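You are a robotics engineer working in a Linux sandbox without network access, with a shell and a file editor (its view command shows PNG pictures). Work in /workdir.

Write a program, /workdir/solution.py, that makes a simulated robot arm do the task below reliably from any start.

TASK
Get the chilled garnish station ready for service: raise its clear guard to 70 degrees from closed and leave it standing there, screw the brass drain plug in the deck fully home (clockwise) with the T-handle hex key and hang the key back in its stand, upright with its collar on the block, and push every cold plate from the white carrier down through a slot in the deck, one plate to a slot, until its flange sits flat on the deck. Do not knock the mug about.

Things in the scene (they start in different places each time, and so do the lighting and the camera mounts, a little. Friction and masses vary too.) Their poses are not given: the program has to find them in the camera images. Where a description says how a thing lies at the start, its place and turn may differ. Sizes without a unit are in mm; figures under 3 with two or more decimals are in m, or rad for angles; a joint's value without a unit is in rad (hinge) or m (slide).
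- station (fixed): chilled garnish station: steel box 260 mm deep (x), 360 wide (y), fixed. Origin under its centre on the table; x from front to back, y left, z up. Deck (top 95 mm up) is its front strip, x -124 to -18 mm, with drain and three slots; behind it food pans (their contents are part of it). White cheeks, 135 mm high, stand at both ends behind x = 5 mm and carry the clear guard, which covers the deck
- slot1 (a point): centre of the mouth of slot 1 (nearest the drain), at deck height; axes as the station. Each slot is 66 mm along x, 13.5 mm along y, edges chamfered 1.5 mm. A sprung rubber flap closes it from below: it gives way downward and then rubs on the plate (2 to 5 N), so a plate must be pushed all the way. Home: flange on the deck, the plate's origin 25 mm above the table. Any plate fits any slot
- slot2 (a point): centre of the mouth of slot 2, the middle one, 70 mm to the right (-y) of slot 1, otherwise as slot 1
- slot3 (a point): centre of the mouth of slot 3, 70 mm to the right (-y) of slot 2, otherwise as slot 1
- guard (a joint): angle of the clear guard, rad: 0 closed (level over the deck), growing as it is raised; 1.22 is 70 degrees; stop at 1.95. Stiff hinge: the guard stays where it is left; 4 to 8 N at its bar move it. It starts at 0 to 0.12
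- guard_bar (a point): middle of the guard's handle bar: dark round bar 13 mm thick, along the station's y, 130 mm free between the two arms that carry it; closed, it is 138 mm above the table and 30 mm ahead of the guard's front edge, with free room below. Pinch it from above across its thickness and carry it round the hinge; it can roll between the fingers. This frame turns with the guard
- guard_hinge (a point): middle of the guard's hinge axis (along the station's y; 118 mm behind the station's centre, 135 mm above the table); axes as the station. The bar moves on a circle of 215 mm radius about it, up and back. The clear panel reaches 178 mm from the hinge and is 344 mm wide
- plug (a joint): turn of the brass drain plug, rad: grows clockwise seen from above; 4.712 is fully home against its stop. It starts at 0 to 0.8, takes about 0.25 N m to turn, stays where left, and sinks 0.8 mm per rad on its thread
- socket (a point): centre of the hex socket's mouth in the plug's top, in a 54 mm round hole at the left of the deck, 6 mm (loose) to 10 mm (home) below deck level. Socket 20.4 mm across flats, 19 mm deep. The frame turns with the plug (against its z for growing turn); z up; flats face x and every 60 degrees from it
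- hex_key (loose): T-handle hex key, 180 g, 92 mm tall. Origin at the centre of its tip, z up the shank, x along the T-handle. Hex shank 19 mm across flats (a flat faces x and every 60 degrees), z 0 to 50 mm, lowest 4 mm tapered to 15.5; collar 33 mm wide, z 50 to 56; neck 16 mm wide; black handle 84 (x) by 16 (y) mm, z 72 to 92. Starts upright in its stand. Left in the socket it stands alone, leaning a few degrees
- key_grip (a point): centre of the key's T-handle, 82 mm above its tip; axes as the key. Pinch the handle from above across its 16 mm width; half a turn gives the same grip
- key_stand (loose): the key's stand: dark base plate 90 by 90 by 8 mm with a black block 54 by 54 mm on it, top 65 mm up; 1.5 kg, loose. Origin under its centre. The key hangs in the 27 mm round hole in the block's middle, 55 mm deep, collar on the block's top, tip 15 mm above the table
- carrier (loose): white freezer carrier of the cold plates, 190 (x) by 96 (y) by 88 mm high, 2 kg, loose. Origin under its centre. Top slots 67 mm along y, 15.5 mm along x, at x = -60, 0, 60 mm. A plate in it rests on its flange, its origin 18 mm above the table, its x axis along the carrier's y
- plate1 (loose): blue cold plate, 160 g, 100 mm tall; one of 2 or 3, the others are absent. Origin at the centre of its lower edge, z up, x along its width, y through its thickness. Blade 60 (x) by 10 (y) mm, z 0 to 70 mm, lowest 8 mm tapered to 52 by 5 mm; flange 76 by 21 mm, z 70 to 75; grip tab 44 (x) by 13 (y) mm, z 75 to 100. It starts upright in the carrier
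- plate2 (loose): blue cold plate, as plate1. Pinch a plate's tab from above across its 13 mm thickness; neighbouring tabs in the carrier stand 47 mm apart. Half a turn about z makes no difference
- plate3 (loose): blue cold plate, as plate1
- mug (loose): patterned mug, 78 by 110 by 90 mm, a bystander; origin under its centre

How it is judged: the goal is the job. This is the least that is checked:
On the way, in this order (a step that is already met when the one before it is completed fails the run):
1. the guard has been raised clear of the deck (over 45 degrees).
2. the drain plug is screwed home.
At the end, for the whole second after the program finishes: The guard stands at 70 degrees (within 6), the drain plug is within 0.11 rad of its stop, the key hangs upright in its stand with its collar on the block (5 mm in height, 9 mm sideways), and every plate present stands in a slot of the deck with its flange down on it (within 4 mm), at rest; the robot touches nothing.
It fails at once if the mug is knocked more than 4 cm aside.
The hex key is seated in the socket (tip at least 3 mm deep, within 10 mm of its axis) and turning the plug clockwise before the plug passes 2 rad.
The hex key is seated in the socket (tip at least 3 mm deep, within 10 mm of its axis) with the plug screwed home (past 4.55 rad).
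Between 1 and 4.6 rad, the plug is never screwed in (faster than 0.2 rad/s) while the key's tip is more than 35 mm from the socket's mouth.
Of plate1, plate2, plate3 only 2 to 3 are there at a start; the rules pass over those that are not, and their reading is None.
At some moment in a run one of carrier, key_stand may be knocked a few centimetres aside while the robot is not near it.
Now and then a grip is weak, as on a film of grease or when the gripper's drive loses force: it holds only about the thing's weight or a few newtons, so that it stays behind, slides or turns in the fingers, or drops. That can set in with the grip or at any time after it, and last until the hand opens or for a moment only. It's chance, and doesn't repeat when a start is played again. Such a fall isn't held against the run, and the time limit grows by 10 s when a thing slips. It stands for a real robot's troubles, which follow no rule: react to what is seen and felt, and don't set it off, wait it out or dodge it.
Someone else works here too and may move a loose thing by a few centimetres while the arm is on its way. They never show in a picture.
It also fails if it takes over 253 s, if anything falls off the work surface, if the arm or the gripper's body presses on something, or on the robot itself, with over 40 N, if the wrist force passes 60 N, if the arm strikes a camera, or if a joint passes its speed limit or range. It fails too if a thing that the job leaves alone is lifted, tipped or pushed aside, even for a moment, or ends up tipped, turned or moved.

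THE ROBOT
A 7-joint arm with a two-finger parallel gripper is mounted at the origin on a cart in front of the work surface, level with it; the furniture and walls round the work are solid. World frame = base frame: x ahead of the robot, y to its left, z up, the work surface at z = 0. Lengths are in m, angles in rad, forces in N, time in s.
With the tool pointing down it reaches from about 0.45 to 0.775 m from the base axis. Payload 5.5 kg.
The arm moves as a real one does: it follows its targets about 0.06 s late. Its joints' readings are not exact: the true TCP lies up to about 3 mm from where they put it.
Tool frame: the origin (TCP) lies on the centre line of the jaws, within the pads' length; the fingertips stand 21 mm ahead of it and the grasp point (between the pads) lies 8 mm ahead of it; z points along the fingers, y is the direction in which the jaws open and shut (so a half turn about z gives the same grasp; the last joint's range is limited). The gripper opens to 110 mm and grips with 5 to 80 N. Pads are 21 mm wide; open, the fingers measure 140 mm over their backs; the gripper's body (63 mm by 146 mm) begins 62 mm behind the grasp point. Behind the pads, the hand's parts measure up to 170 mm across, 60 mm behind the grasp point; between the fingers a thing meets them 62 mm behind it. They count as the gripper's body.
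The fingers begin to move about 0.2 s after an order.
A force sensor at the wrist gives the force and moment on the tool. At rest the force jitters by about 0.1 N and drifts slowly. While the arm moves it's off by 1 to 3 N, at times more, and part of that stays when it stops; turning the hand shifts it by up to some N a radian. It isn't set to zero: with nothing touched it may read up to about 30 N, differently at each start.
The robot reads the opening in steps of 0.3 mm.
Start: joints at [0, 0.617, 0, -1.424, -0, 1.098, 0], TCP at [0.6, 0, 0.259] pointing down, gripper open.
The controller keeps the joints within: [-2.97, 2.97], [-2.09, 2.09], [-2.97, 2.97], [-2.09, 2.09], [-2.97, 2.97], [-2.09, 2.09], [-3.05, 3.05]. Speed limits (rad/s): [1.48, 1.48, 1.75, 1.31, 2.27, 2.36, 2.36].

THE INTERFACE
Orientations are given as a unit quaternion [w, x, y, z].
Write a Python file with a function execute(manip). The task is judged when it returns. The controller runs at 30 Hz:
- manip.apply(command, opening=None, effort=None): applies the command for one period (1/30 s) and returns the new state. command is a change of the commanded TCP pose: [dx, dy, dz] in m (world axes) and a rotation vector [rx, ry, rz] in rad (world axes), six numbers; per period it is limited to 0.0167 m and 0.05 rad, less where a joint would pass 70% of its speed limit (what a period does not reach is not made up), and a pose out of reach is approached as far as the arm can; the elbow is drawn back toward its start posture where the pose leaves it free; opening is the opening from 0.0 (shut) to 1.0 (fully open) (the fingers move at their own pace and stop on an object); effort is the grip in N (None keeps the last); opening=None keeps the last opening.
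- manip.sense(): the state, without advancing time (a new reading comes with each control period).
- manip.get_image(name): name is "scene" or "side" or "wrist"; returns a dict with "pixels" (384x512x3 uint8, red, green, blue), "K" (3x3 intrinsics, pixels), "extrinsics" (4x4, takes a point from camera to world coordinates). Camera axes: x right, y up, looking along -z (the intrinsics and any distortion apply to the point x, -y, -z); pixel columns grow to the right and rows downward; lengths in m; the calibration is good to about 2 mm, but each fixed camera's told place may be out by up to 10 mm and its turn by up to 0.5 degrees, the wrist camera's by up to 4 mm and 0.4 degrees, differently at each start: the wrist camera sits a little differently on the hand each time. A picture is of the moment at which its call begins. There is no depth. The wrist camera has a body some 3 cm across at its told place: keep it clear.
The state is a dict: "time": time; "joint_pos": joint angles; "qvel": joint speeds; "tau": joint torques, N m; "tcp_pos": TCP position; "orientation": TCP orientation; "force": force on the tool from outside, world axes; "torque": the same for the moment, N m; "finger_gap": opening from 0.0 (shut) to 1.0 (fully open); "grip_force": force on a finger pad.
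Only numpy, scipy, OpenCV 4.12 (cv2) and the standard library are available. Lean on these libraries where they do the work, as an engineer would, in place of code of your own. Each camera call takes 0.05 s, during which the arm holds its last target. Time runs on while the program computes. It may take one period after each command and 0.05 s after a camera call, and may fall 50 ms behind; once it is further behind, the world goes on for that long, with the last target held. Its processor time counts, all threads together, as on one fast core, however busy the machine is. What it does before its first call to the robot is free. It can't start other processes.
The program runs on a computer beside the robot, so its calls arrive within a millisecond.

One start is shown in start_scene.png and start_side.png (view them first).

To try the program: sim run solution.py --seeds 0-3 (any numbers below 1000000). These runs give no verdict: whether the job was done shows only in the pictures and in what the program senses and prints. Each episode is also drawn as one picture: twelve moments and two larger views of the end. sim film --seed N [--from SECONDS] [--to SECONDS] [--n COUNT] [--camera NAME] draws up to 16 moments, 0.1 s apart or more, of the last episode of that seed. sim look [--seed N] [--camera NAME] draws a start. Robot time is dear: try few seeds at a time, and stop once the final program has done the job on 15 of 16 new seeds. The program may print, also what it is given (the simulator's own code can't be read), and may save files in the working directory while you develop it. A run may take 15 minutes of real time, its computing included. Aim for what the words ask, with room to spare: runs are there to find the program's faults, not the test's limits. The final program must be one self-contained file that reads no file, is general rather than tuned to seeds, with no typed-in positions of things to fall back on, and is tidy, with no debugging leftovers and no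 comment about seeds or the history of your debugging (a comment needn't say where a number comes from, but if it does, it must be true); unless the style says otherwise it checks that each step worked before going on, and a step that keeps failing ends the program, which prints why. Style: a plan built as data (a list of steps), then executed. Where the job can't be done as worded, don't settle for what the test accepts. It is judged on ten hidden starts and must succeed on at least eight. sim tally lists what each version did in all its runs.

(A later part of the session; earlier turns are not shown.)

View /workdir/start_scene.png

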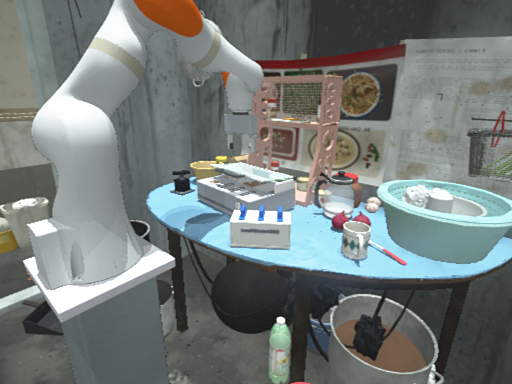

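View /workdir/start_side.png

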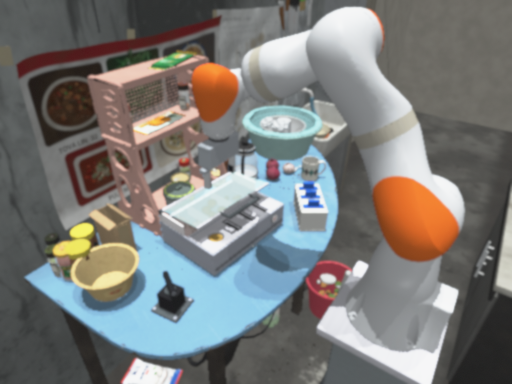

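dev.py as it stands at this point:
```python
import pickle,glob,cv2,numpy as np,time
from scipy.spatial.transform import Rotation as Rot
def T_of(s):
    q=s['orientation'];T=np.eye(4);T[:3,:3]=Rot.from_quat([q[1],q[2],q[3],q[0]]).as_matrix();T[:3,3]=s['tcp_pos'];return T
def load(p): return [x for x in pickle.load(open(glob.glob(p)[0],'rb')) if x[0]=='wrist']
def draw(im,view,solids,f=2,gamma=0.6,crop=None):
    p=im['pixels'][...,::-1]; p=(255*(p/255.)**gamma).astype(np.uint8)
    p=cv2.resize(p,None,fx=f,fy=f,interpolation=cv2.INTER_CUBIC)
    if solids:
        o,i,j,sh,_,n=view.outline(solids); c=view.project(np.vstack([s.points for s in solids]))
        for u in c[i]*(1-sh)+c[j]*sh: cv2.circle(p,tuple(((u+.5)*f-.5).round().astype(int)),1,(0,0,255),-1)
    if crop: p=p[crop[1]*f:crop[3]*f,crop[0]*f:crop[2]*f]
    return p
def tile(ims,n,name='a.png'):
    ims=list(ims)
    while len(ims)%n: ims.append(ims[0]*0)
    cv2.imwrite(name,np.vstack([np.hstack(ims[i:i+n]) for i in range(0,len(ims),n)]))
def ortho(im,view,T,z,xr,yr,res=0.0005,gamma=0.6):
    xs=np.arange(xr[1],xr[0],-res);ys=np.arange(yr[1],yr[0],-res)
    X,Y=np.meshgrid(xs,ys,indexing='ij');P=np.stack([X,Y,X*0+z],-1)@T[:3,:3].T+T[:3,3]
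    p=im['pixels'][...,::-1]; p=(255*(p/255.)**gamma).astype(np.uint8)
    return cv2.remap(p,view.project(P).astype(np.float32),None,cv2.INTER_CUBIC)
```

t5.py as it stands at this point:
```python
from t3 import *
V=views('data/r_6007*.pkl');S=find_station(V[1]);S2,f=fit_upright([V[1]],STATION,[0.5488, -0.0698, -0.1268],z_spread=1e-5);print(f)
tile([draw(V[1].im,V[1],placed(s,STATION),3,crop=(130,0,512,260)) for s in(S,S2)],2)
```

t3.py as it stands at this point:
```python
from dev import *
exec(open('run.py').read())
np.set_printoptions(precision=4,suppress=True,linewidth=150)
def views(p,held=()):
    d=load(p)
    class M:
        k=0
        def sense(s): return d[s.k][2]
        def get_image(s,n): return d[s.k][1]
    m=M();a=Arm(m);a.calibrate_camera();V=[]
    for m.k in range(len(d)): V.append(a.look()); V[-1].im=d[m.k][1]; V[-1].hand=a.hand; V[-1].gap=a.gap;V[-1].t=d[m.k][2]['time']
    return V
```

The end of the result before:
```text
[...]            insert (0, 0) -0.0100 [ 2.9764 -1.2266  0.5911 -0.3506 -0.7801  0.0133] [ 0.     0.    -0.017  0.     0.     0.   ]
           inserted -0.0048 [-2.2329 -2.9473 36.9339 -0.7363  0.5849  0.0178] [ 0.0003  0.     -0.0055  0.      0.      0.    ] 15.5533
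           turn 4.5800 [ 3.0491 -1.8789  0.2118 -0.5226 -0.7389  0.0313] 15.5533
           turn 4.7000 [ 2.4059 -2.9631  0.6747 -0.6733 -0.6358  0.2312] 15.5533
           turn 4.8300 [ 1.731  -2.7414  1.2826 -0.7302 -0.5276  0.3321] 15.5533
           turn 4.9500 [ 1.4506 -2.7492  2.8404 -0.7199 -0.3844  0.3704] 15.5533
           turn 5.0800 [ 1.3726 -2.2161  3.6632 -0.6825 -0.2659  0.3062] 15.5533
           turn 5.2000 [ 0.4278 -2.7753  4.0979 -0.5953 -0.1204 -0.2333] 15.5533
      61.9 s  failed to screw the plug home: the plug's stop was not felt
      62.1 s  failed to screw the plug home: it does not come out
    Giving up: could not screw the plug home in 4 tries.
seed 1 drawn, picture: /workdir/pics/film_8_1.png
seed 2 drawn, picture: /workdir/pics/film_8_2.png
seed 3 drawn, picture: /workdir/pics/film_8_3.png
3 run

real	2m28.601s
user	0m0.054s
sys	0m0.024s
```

```bash
cd /workdir; python3 -c "import matplotlib" ; cat > pl.py <<'E'
from dev import *
def states(p): 
    st=pickle.load(open(glob.glob(p+'*.st')[0],'rb')); return st
def plot(series,w=900,h=220):
    out=[]
    for name,x,y in series:
        im=np.full((h,w,3),255,np.uint8);x=np.array(x);y=np.array(y).reshape(len(x),-1)
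        lo,hi=y.min(),y.max()+1e-9
        for k in range(y.shape[1]):
            cv2.polylines(im,[np.c_[(x-x.min())/np.ptp(x)*(w-1),h-15-(y[:,k]-lo)/(hi-lo)*(h-35)].astype(np.int32)],False,[(0,0,255),(0,160,0),(255,0,0)][k%3])
        cv2.putText(im,f'{name} x {x.min():.2f}..{x.max():.2f} y {lo:.3f}..{hi:.3f}',(5,14),0,.5,(0,0,0));im[-1]=0;im[:,-1]=0;out.append(im)
    return out
E
cat > t5.py <<'E'
from pl import *
ims=[]
for p in('data/r_17029_15994','data/r_6007_18012','data/r_87_20505'):
    st=states(p); t=np.array([s['time'] for c,s in st]);g=lambda k:np.array([s[k] for c,s in st])
    F=g('force');M=g('torque');q=g('joint_pos');z=g('tcp_pos')[:,2]
    i=np.argmax(F[:,2]*1.0-1e3*(t>45)); 
    print(np.c_[t,z*1e3,np.cumsum([c[2] for c,s in st])*1e3+z[0]*1e3,F[:,2]-F[i-20,2]][i-12:i+4].round(2))
    m=(t>t[i]+.3)&(t<49.5);e=(t>45.3)&(t<49.5)
    ims+=plot([('Mz vs q7',q[m,6],M[m,2]),('Mz end',t[e],M[e,2])])
    j=np.where(e)[0][::3];print(np.c_[q[j,6],M[j,2],F[j,2]].round(2).T)
tile(ims,2)
E
python3 t5.py
```

View /workdir/a.png

```text
[[ 3.9250e+01  1.6293e+02  1.6055e+02  2.9000e-01]
 [ 3.9280e+01  1.6243e+02  1.6005e+02  2.6000e-01]
 [ 3.9320e+01  1.6193e+02  1.5955e+02 -5.0000e-02]
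 [ 3.9350e+01  1.6143e+02  1.5905e+02  7.0000e-02]
 [ 3.9380e+01  1.6093e+02  1.5855e+02  8.0000e-02]
 [ 3.9420e+01  1.6043e+02  1.5805e+02  4.0000e-02]
 [ 3.9450e+01  1.5993e+02  1.5755e+02  3.0000e-02]
 [ 3.9480e+01  1.5943e+02  1.5705e+02  1.9000e-01]
 [ 3.9520e+01  1.5893e+02  1.5655e+02  2.6000e-01]
 [ 3.9550e+01  1.5843e+02  1.5605e+02  5.1000e-01]
 [ 3.9580e+01  1.5795e+02  1.5555e+02  1.7890e+01]
 [ 3.9620e+01  1.5775e+02  1.5555e+02  3.7130e+01]
 [ 3.9650e+01  1.5774e+02  1.5555e+02  3.7940e+01]
 [ 3.9680e+01  1.5776e+02  1.5555e+02  3.6230e+01]
 [ 3.9720e+01  1.5777e+02  1.5555e+02  3.5050e+01]
 [ 3.9750e+01  1.5784e+02  1.5622e+02  2.9670e+01]]
[[ 9.100e-01  9.400e-01  9.700e-01  1.000e+00  1.020e+00  1.050e+00
   1.090e+00  1.110e+00  1.140e+00  1.160e+00  1.190e+00  1.210e+00
   1.240e+00  1.260e+00  1.280e+00  1.310e+00  1.340e+00  1.360e+00
   1.400e+00  1.420e+00  1.450e+00  1.470e+00  1.500e+00  1.520e+00
   1.550e+00  1.580e+00  1.600e+00  1.630e+00  1.650e+00  1.680e+00
   1.710e+00  1.730e+00  1.730e+00  1.690e+00  1.670e+00  1.650e+00
   1.650e+00  1.650e+00  1.660e+00  1.670e+00  1.680e+00  1.700e+00]
 [ 2.300e-01  2.300e-01  2.300e-01  2.200e-01  2.100e-01  2.100e-01
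   2.000e-01  1.900e-01  2.000e-01  1.800e-01  1.800e-01  1.700e-01
   1.700e-01  1.600e-01  1.500e-01  1.500e-01  2.500e-01  3.100e-01
   3.600e-01  3.700e-01  4.200e-01  2.600e-01  1.900e-01  2.400e-01
  -3.000e-02  2.700e-01 -3.200e-01  7.000e-02 -3.800e-01 -2.000e-02
  -2.800e-01 -3.900e-01 -4.100e-01 -4.000e-01 -3.900e-01 -3.600e-01
  -3.600e-01 -3.700e-01 -3.400e-01 -2.500e-01 -1.600e-01 -1.500e-01]
 [-1.395e+01 -1.344e+01 -1.399e+01 -1.384e+01 -1.356e+01 -1.373e+01
  -1.386e+01 -1.394e+01 -1.317e+01 -1.357e+01 -1.340e+01 -1.322e+01
  -1.328e+01 -1.362e+01 -1.371e+01 -1.361e+01 -1.176e+01 -1.024e+01
  -9.840e+00 -8.860e+00 -7.610e+00 -7.740e+00 -7.810e+00 -7.700e+00
  -7.220e+00 -6.780e+00 -7.000e+00 -6.210e+00 -6.550e+00 -5.640e+00
  -6.270e+00 -7.200e+00 -5.030e+00 -3.510e+00 -2.530e+00 -3.688e+01
  -2.396e+01 -3.340e+01 -2.810e+01 -2.072e+01 -1.053e+01 -9.890e+00]]
[[ 38.98 163.36 162.68   0.79]
 [ 39.01 162.85 162.18   1.14]
 [ 39.04 162.35 161.68   0.95]
 [ 39.08 161.85 161.18   1.  ]
 [ 39.11 161.35 160.68   0.59]
 [ 39.14 160.85 160.18   0.81]
 [ 39.17 160.35 159.68   0.95]
 [ 39.21 159.85 159.18   1.09]
 [ 39.24 159.35 158.68   0.8 ]
 [ 39.28 158.85 158.18   0.61]
 [ 39.31 158.35 157.68   0.92]
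 [ 39.34 157.94 157.18  25.13]
 [ 39.38 157.81 157.18  37.08]
 [ 39.41 157.82 157.18  36.75]
 [ 39.44 157.84 157.18  35.12]
 [ 39.48 157.85 157.18  34.35]]
[[ 1.420e+00  1.450e+00  1.480e+00  1.510e+00  1.540e+00  1.570e+00
   1.600e+00  1.630e+00  1.660e+00  1.690e+00  1.710e+00  1.740e+00
   1.770e+00  1.800e+00  1.830e+00  1.860e+00  1.890e+00  1.910e+00
   1.940e+00  1.970e+00  2.000e+00  2.030e+00  2.050e+00  2.080e+00
   2.110e+00  2.130e+00  2.160e+00  2.190e+00  2.220e+00  2.210e+00
   2.180e+00  2.160e+00  2.130e+00  2.140e+00  2.140e+00  2.150e+00
   2.150e+00  2.160e+00  2.160e+00]
 [ 1.200e-01  1.200e-01  1.100e-01  1.100e-01  1.100e-01  1.200e-01
   1.200e-01  1.100e-01  1.200e-01  1.100e-01  1.200e-01  1.200e-01
   1.500e-01  2.500e-01  3.000e-01  3.900e-01  3.300e-01  4.600e-01
   4.600e-01  4.900e-01  2.700e-01 -1.300e-01  2.800e-01 -1.300e-01
  -5.000e-02 -1.100e-01 -3.300e-01  3.000e-02 -1.800e-01 -3.300e-01
  -3.400e-01 -3.400e-01 -3.100e-01 -3.100e-01 -2.800e-01 -2.700e-01
  -2.700e-01 -2.400e-01 -2.200e-01]
 [-3.155e+01 -3.140e+01 -3.173e+01 -3.166e+01 -3.094e+01 -3.118e+01
  -3.163e+01 -3.133e+01 -3.111e+01 -3.118e+01 -3.180e+01 -3.094e+01
  -3.116e+01 -2.982e+01 -2.882e+01 -2.816e+01 -2.769e+01 -2.714e+01
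  -2.742e+01 -2.701e+01 -2.666e+01 -2.637e+01 -2.564e+01 -2.551e+01
  -2.525e+01 -2.485e+01 -2.538e+01 -2.484e+01 -2.494e+01 -2.461e+01
  -2.276e+01 -2.145e+01 -5.118e+01 -4.662e+01 -3.923e+01 -5.366e+01
  -4.299e+01 -4.962e+01 -4.175e+01]]
[[ 39.23 163.43 162.69   0.72]
 [ 39.27 162.93 162.19   0.63]
 [ 39.3  162.43 161.69   0.61]
 [ 39.33 161.92 161.19   0.67]
 [ 39.37 161.42 160.69   0.73]
 [ 39.4  160.93 160.19   0.9 ]
 [ 39.43 160.43 159.69   0.81]
 [ 39.47 159.93 159.19   0.42]
 [ 39.5  159.43 158.69   0.41]
 [ 39.53 158.92 158.19   0.78]
 [ 39.57 158.51 157.69  26.33]
 [ 39.6  158.35 157.69  40.39]
 [ 39.63 158.35 157.69  41.34]
 [ 39.67 158.37 157.69  39.61]
 [ 39.7  158.39 157.69  38.99]
 [ 39.73 158.45 158.35  33.7 ]]
[[  0.84   0.91   0.99   1.06   1.11   1.14   1.17   1.2    1.24   1.26
    1.29   1.32   1.35   1.38   1.41   1.44   1.46   1.49   1.52   1.54
    1.57   1.6    1.63   1.66   1.69   1.72   1.74   1.77   1.8    1.82
    1.84   1.87   1.89   1.92   1.95   1.97   1.97   1.94   1.92   1.89
    1.9    1.9 ]
 [  0.17   0.17   0.17   0.17   0.16   0.16   0.17   0.17   0.16   0.16
    0.16   0.17   0.17   0.16   0.17   0.16   0.16   0.17   0.17   0.17
    0.28   0.36   0.42   0.43   0.34   0.49   0.38   0.25   0.35   0.06
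   -0.06  -0.08   0.24  -0.26   0.11  -0.17  -0.3   -0.3   -0.3   -0.27
   -0.28  -0.28]
 [ -3.08  -3.55  -3.24  -3.68  -3.85  -4.62  -4.86  -5.16  -5.08  -5.09
   -4.39  -5.28  -5.42  -4.67  -5.06  -4.72  -4.28  -4.88  -5.41  -4.03
   -3.06  -2.13  -1.65  -0.91   0.23   0.67   0.85   0.49   1.64   1.69
    2.28   2.1    1.66   2.23   2.18   2.17   3.     4.18   5.37 -27.26
  -23.12 -23.28]]
Traceback (most recent call last):
  File "<string>", line 1, in <module>
    import matplotlib
ModuleNotFoundError: No module named 'matplotlib'
```

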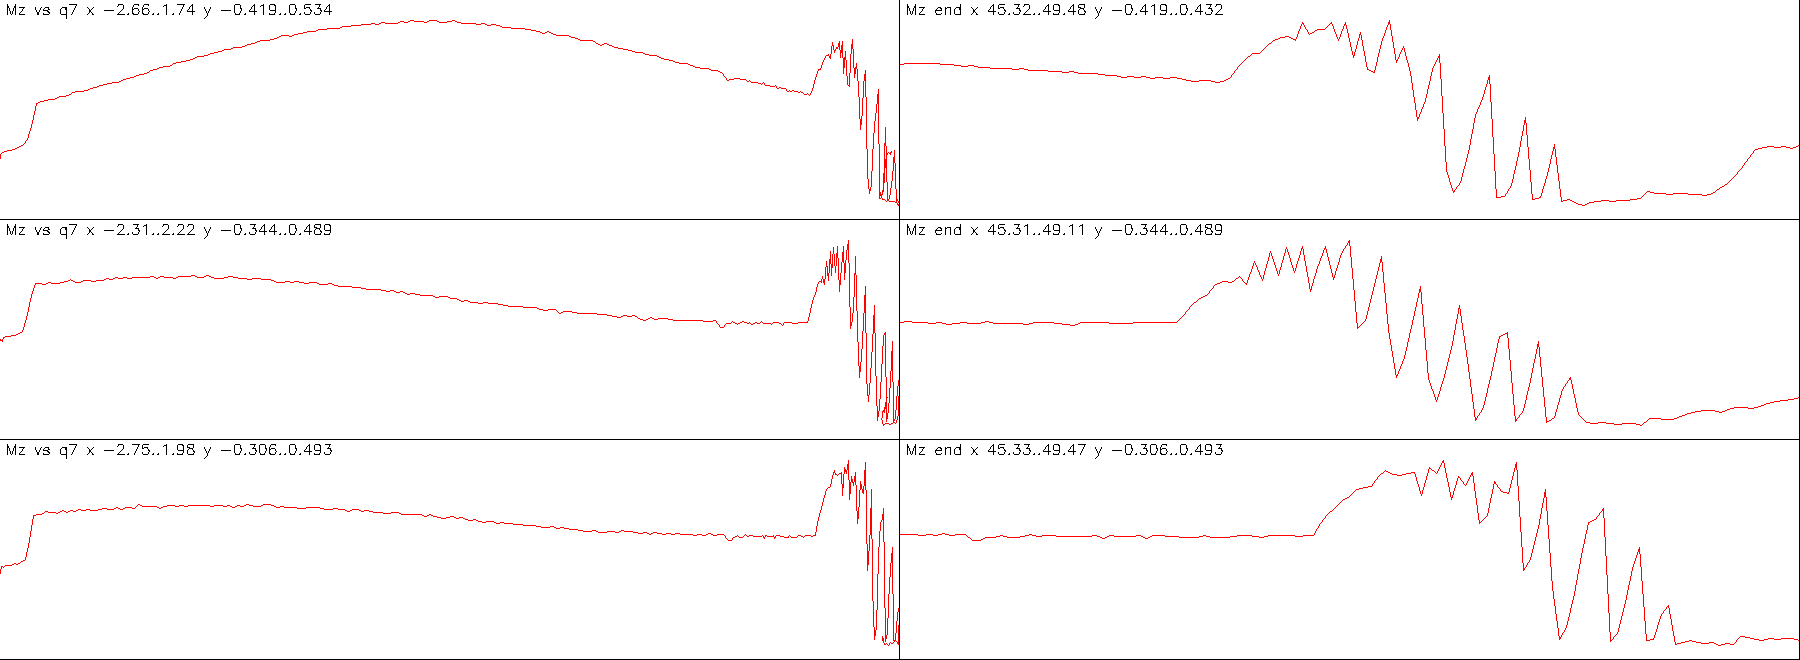

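```bash
cd /workdir; cat > t5.py <<'E'
from t3 import *
ims=[]
for p in('data/r_17029_15994','data/r_6007_18012','data/r_87_20505'):
    V=views(p+'.pkl')
    for v in V[10:12]:
        ims.append(draw(v.im,v,placed(v.hand@np.linalg.inv(KEY_GRIP),KEY) if v.gap<20 else [],3,.5,crop=(140,100,360,330)))
    v=V[-1];ims.append(draw(v.im,v,placed(v.hand@np.linalg.inv(KEY_GRIP),KEY) if v.gap<20 else [],3,.5,crop=(140,100,360,330)))
tile(ims,3)
E
python3 t5.py
```

View /workdir/a.png

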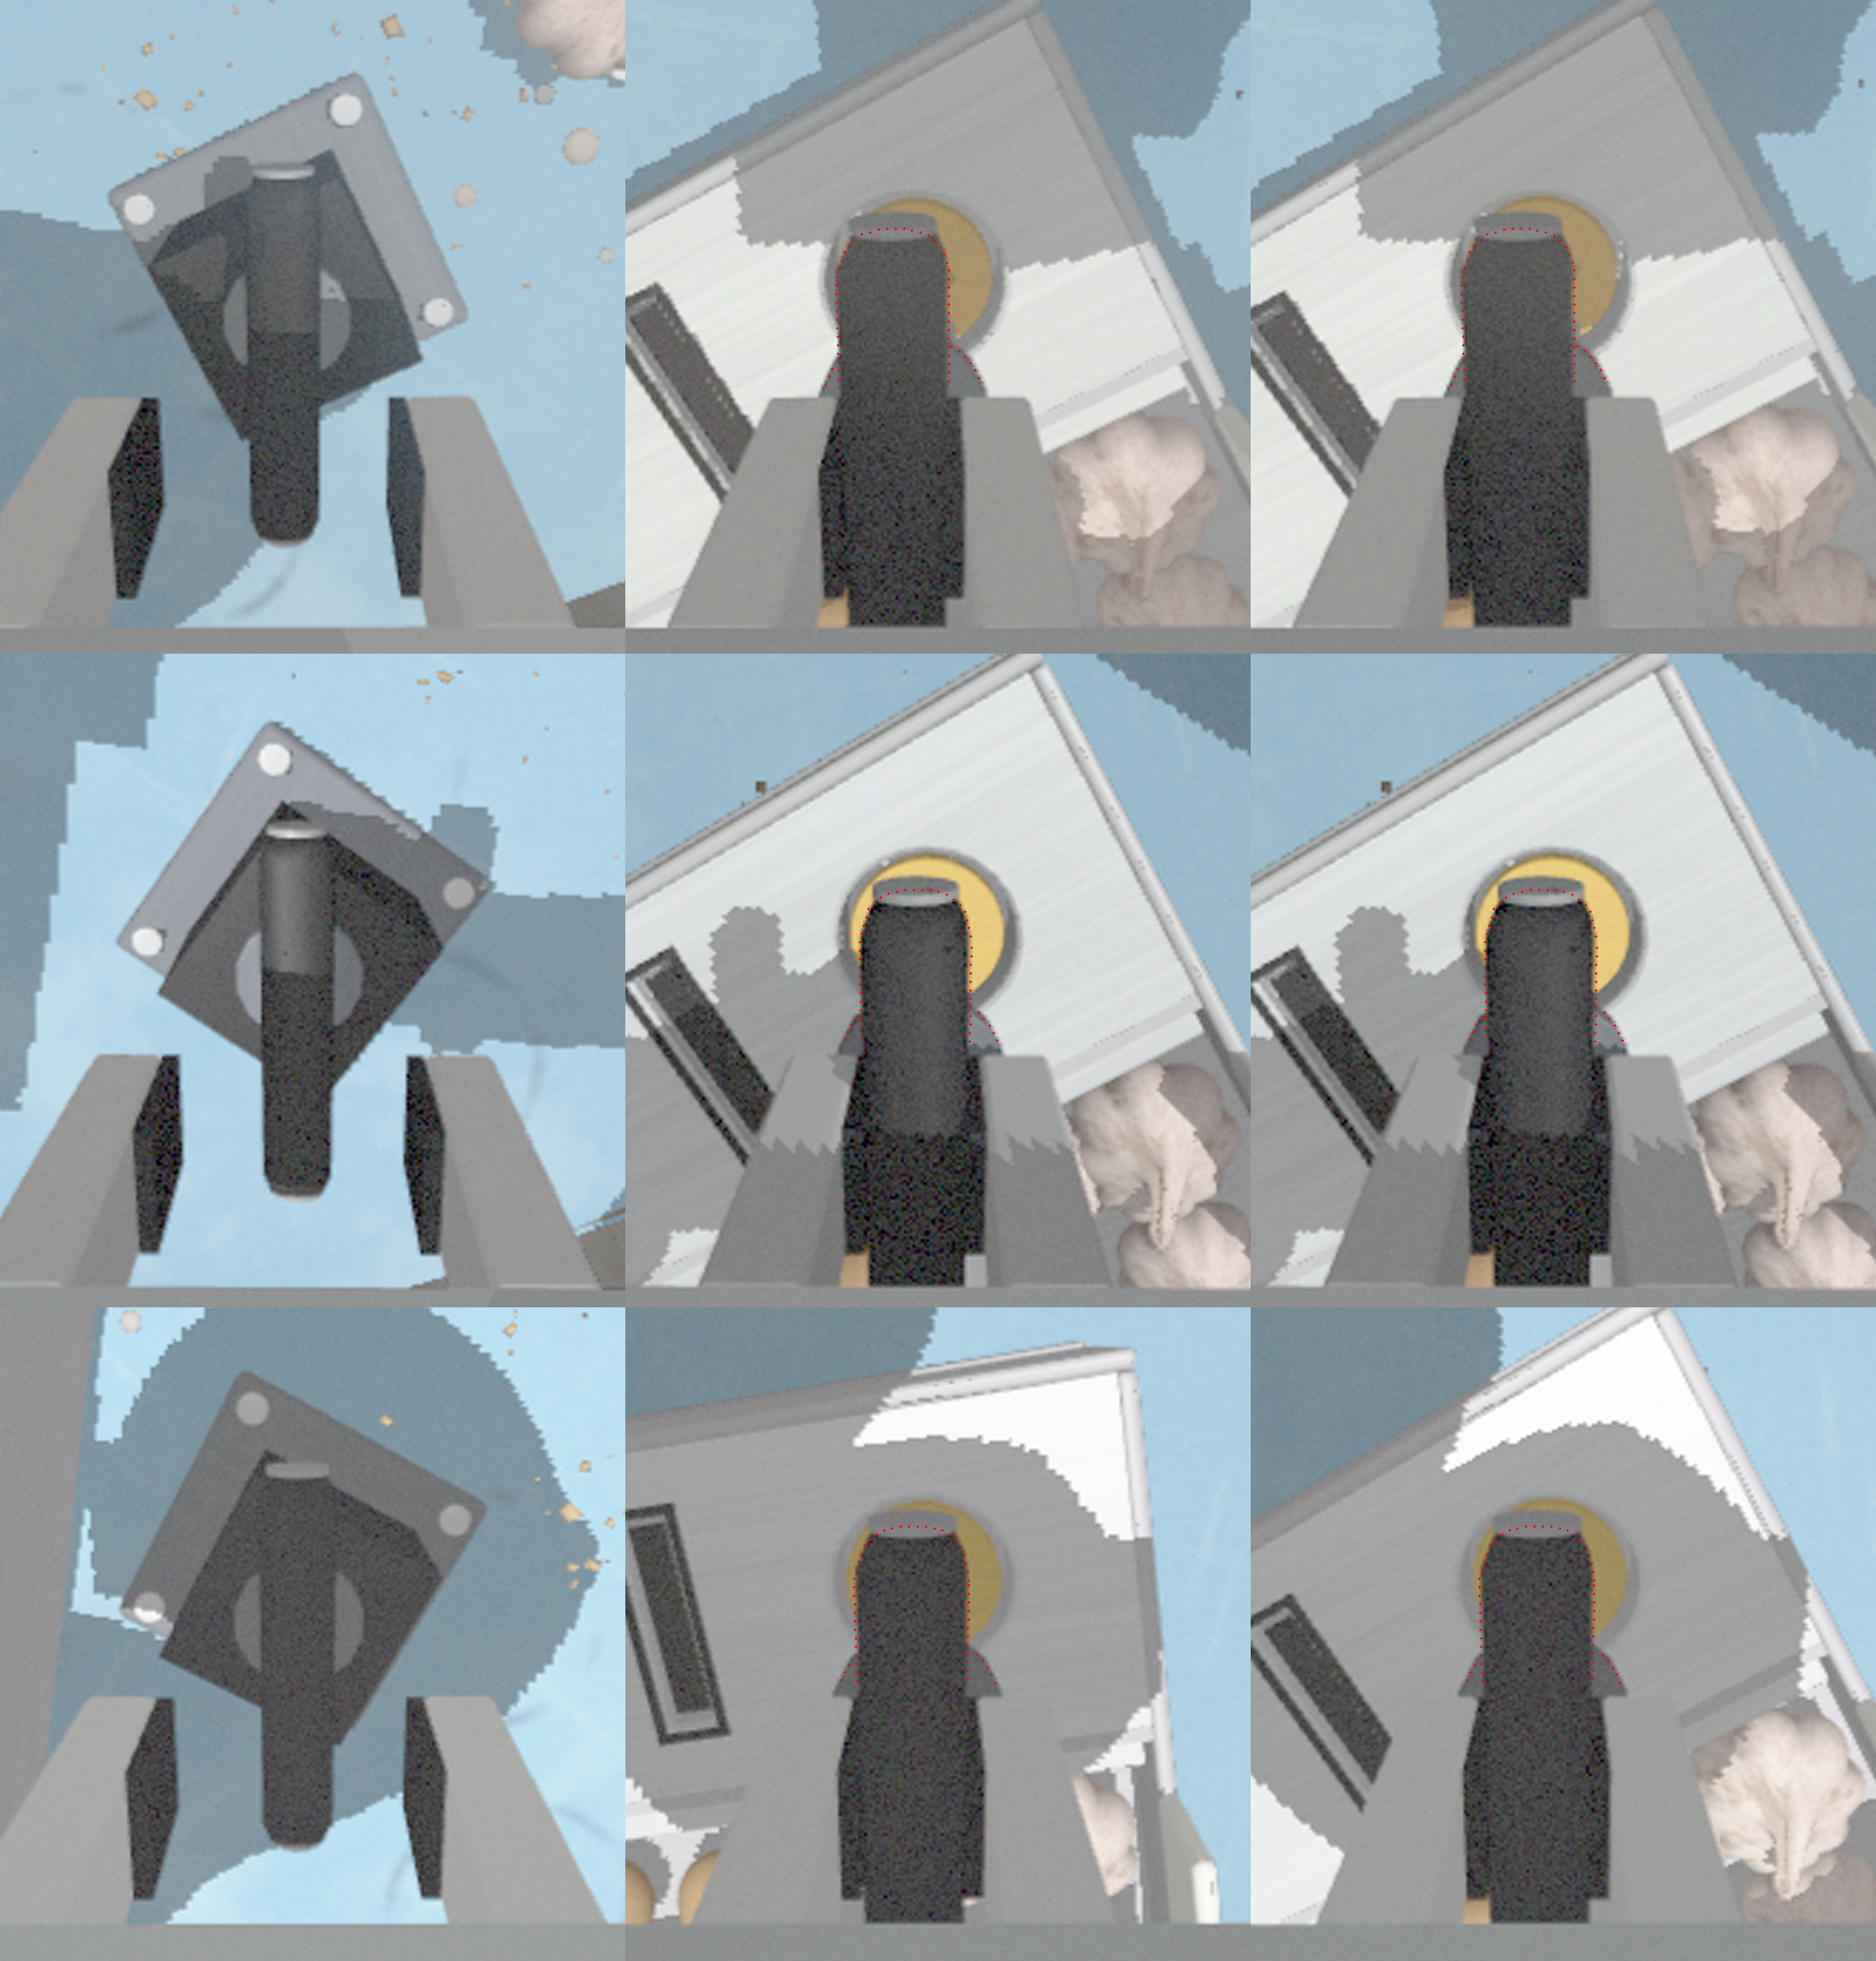

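```bash
cd /workdir; cat > t5.py <<'E'
from t3 import *
ims=[]
def key(L,r,x0,x1,rc,rz):
    cap=moved(frame((0,0,.082),(0,np.pi/2,0)),prism(rc,[x0,x1],16)*[rz,1,1])
    return [Solid(cap,'light',0),Solid(rounded(box((-L+r,L-r),(-8+r,8-r),(72+r,92-r)),r),'light',-1),Solid(prism(8,[56,72],12)),Solid(prism(16,[50,56]),'light',0)]
for p in('data/r_17029_15994','data/r_6007_18012','data/r_87_20505'):
    V=views(p+'.pkl');v=V[11];K=v.hand@np.linalg.inv(KEY_GRIP)
    f=fit_outline([v],lambda p:placed(K,key(*p)),[41,6,40.5,42.5,6.3,1],[1,1,1,1,1,.2],reaches=(3,2,2));print(f)
    ims.append(draw(v.im,v,placed(K,key(*f.params)),5,.5,crop=(190,150,290,260)))
tile(ims,3)
E
python3 t5.py
```

View /workdir/a.png

```text
Fit(params=array([41.6663,  4.9149, 40.8995, 41.5993,  6.7912,  0.9648]), support=np.float64(0.7878787878787878), parts=array([0.76  , 0.9375, 0.    , 0.3333]))
Fit(params=array([41.6278,  5.3673, 40.4777, 43.7183,  6.4969,  1.0286]), support=np.float64(0.9264705882352942), parts=array([0.8148, 1.    , 0.    , 1.    ]))
Fit(params=array([41.9803,  5.4984, 40.4226, 41.4546,  6.7001,  1.0116]), support=np.float64(0.8181818181818182), parts=array([0.625 , 0.9697, 0.    , 0.7778]))
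```

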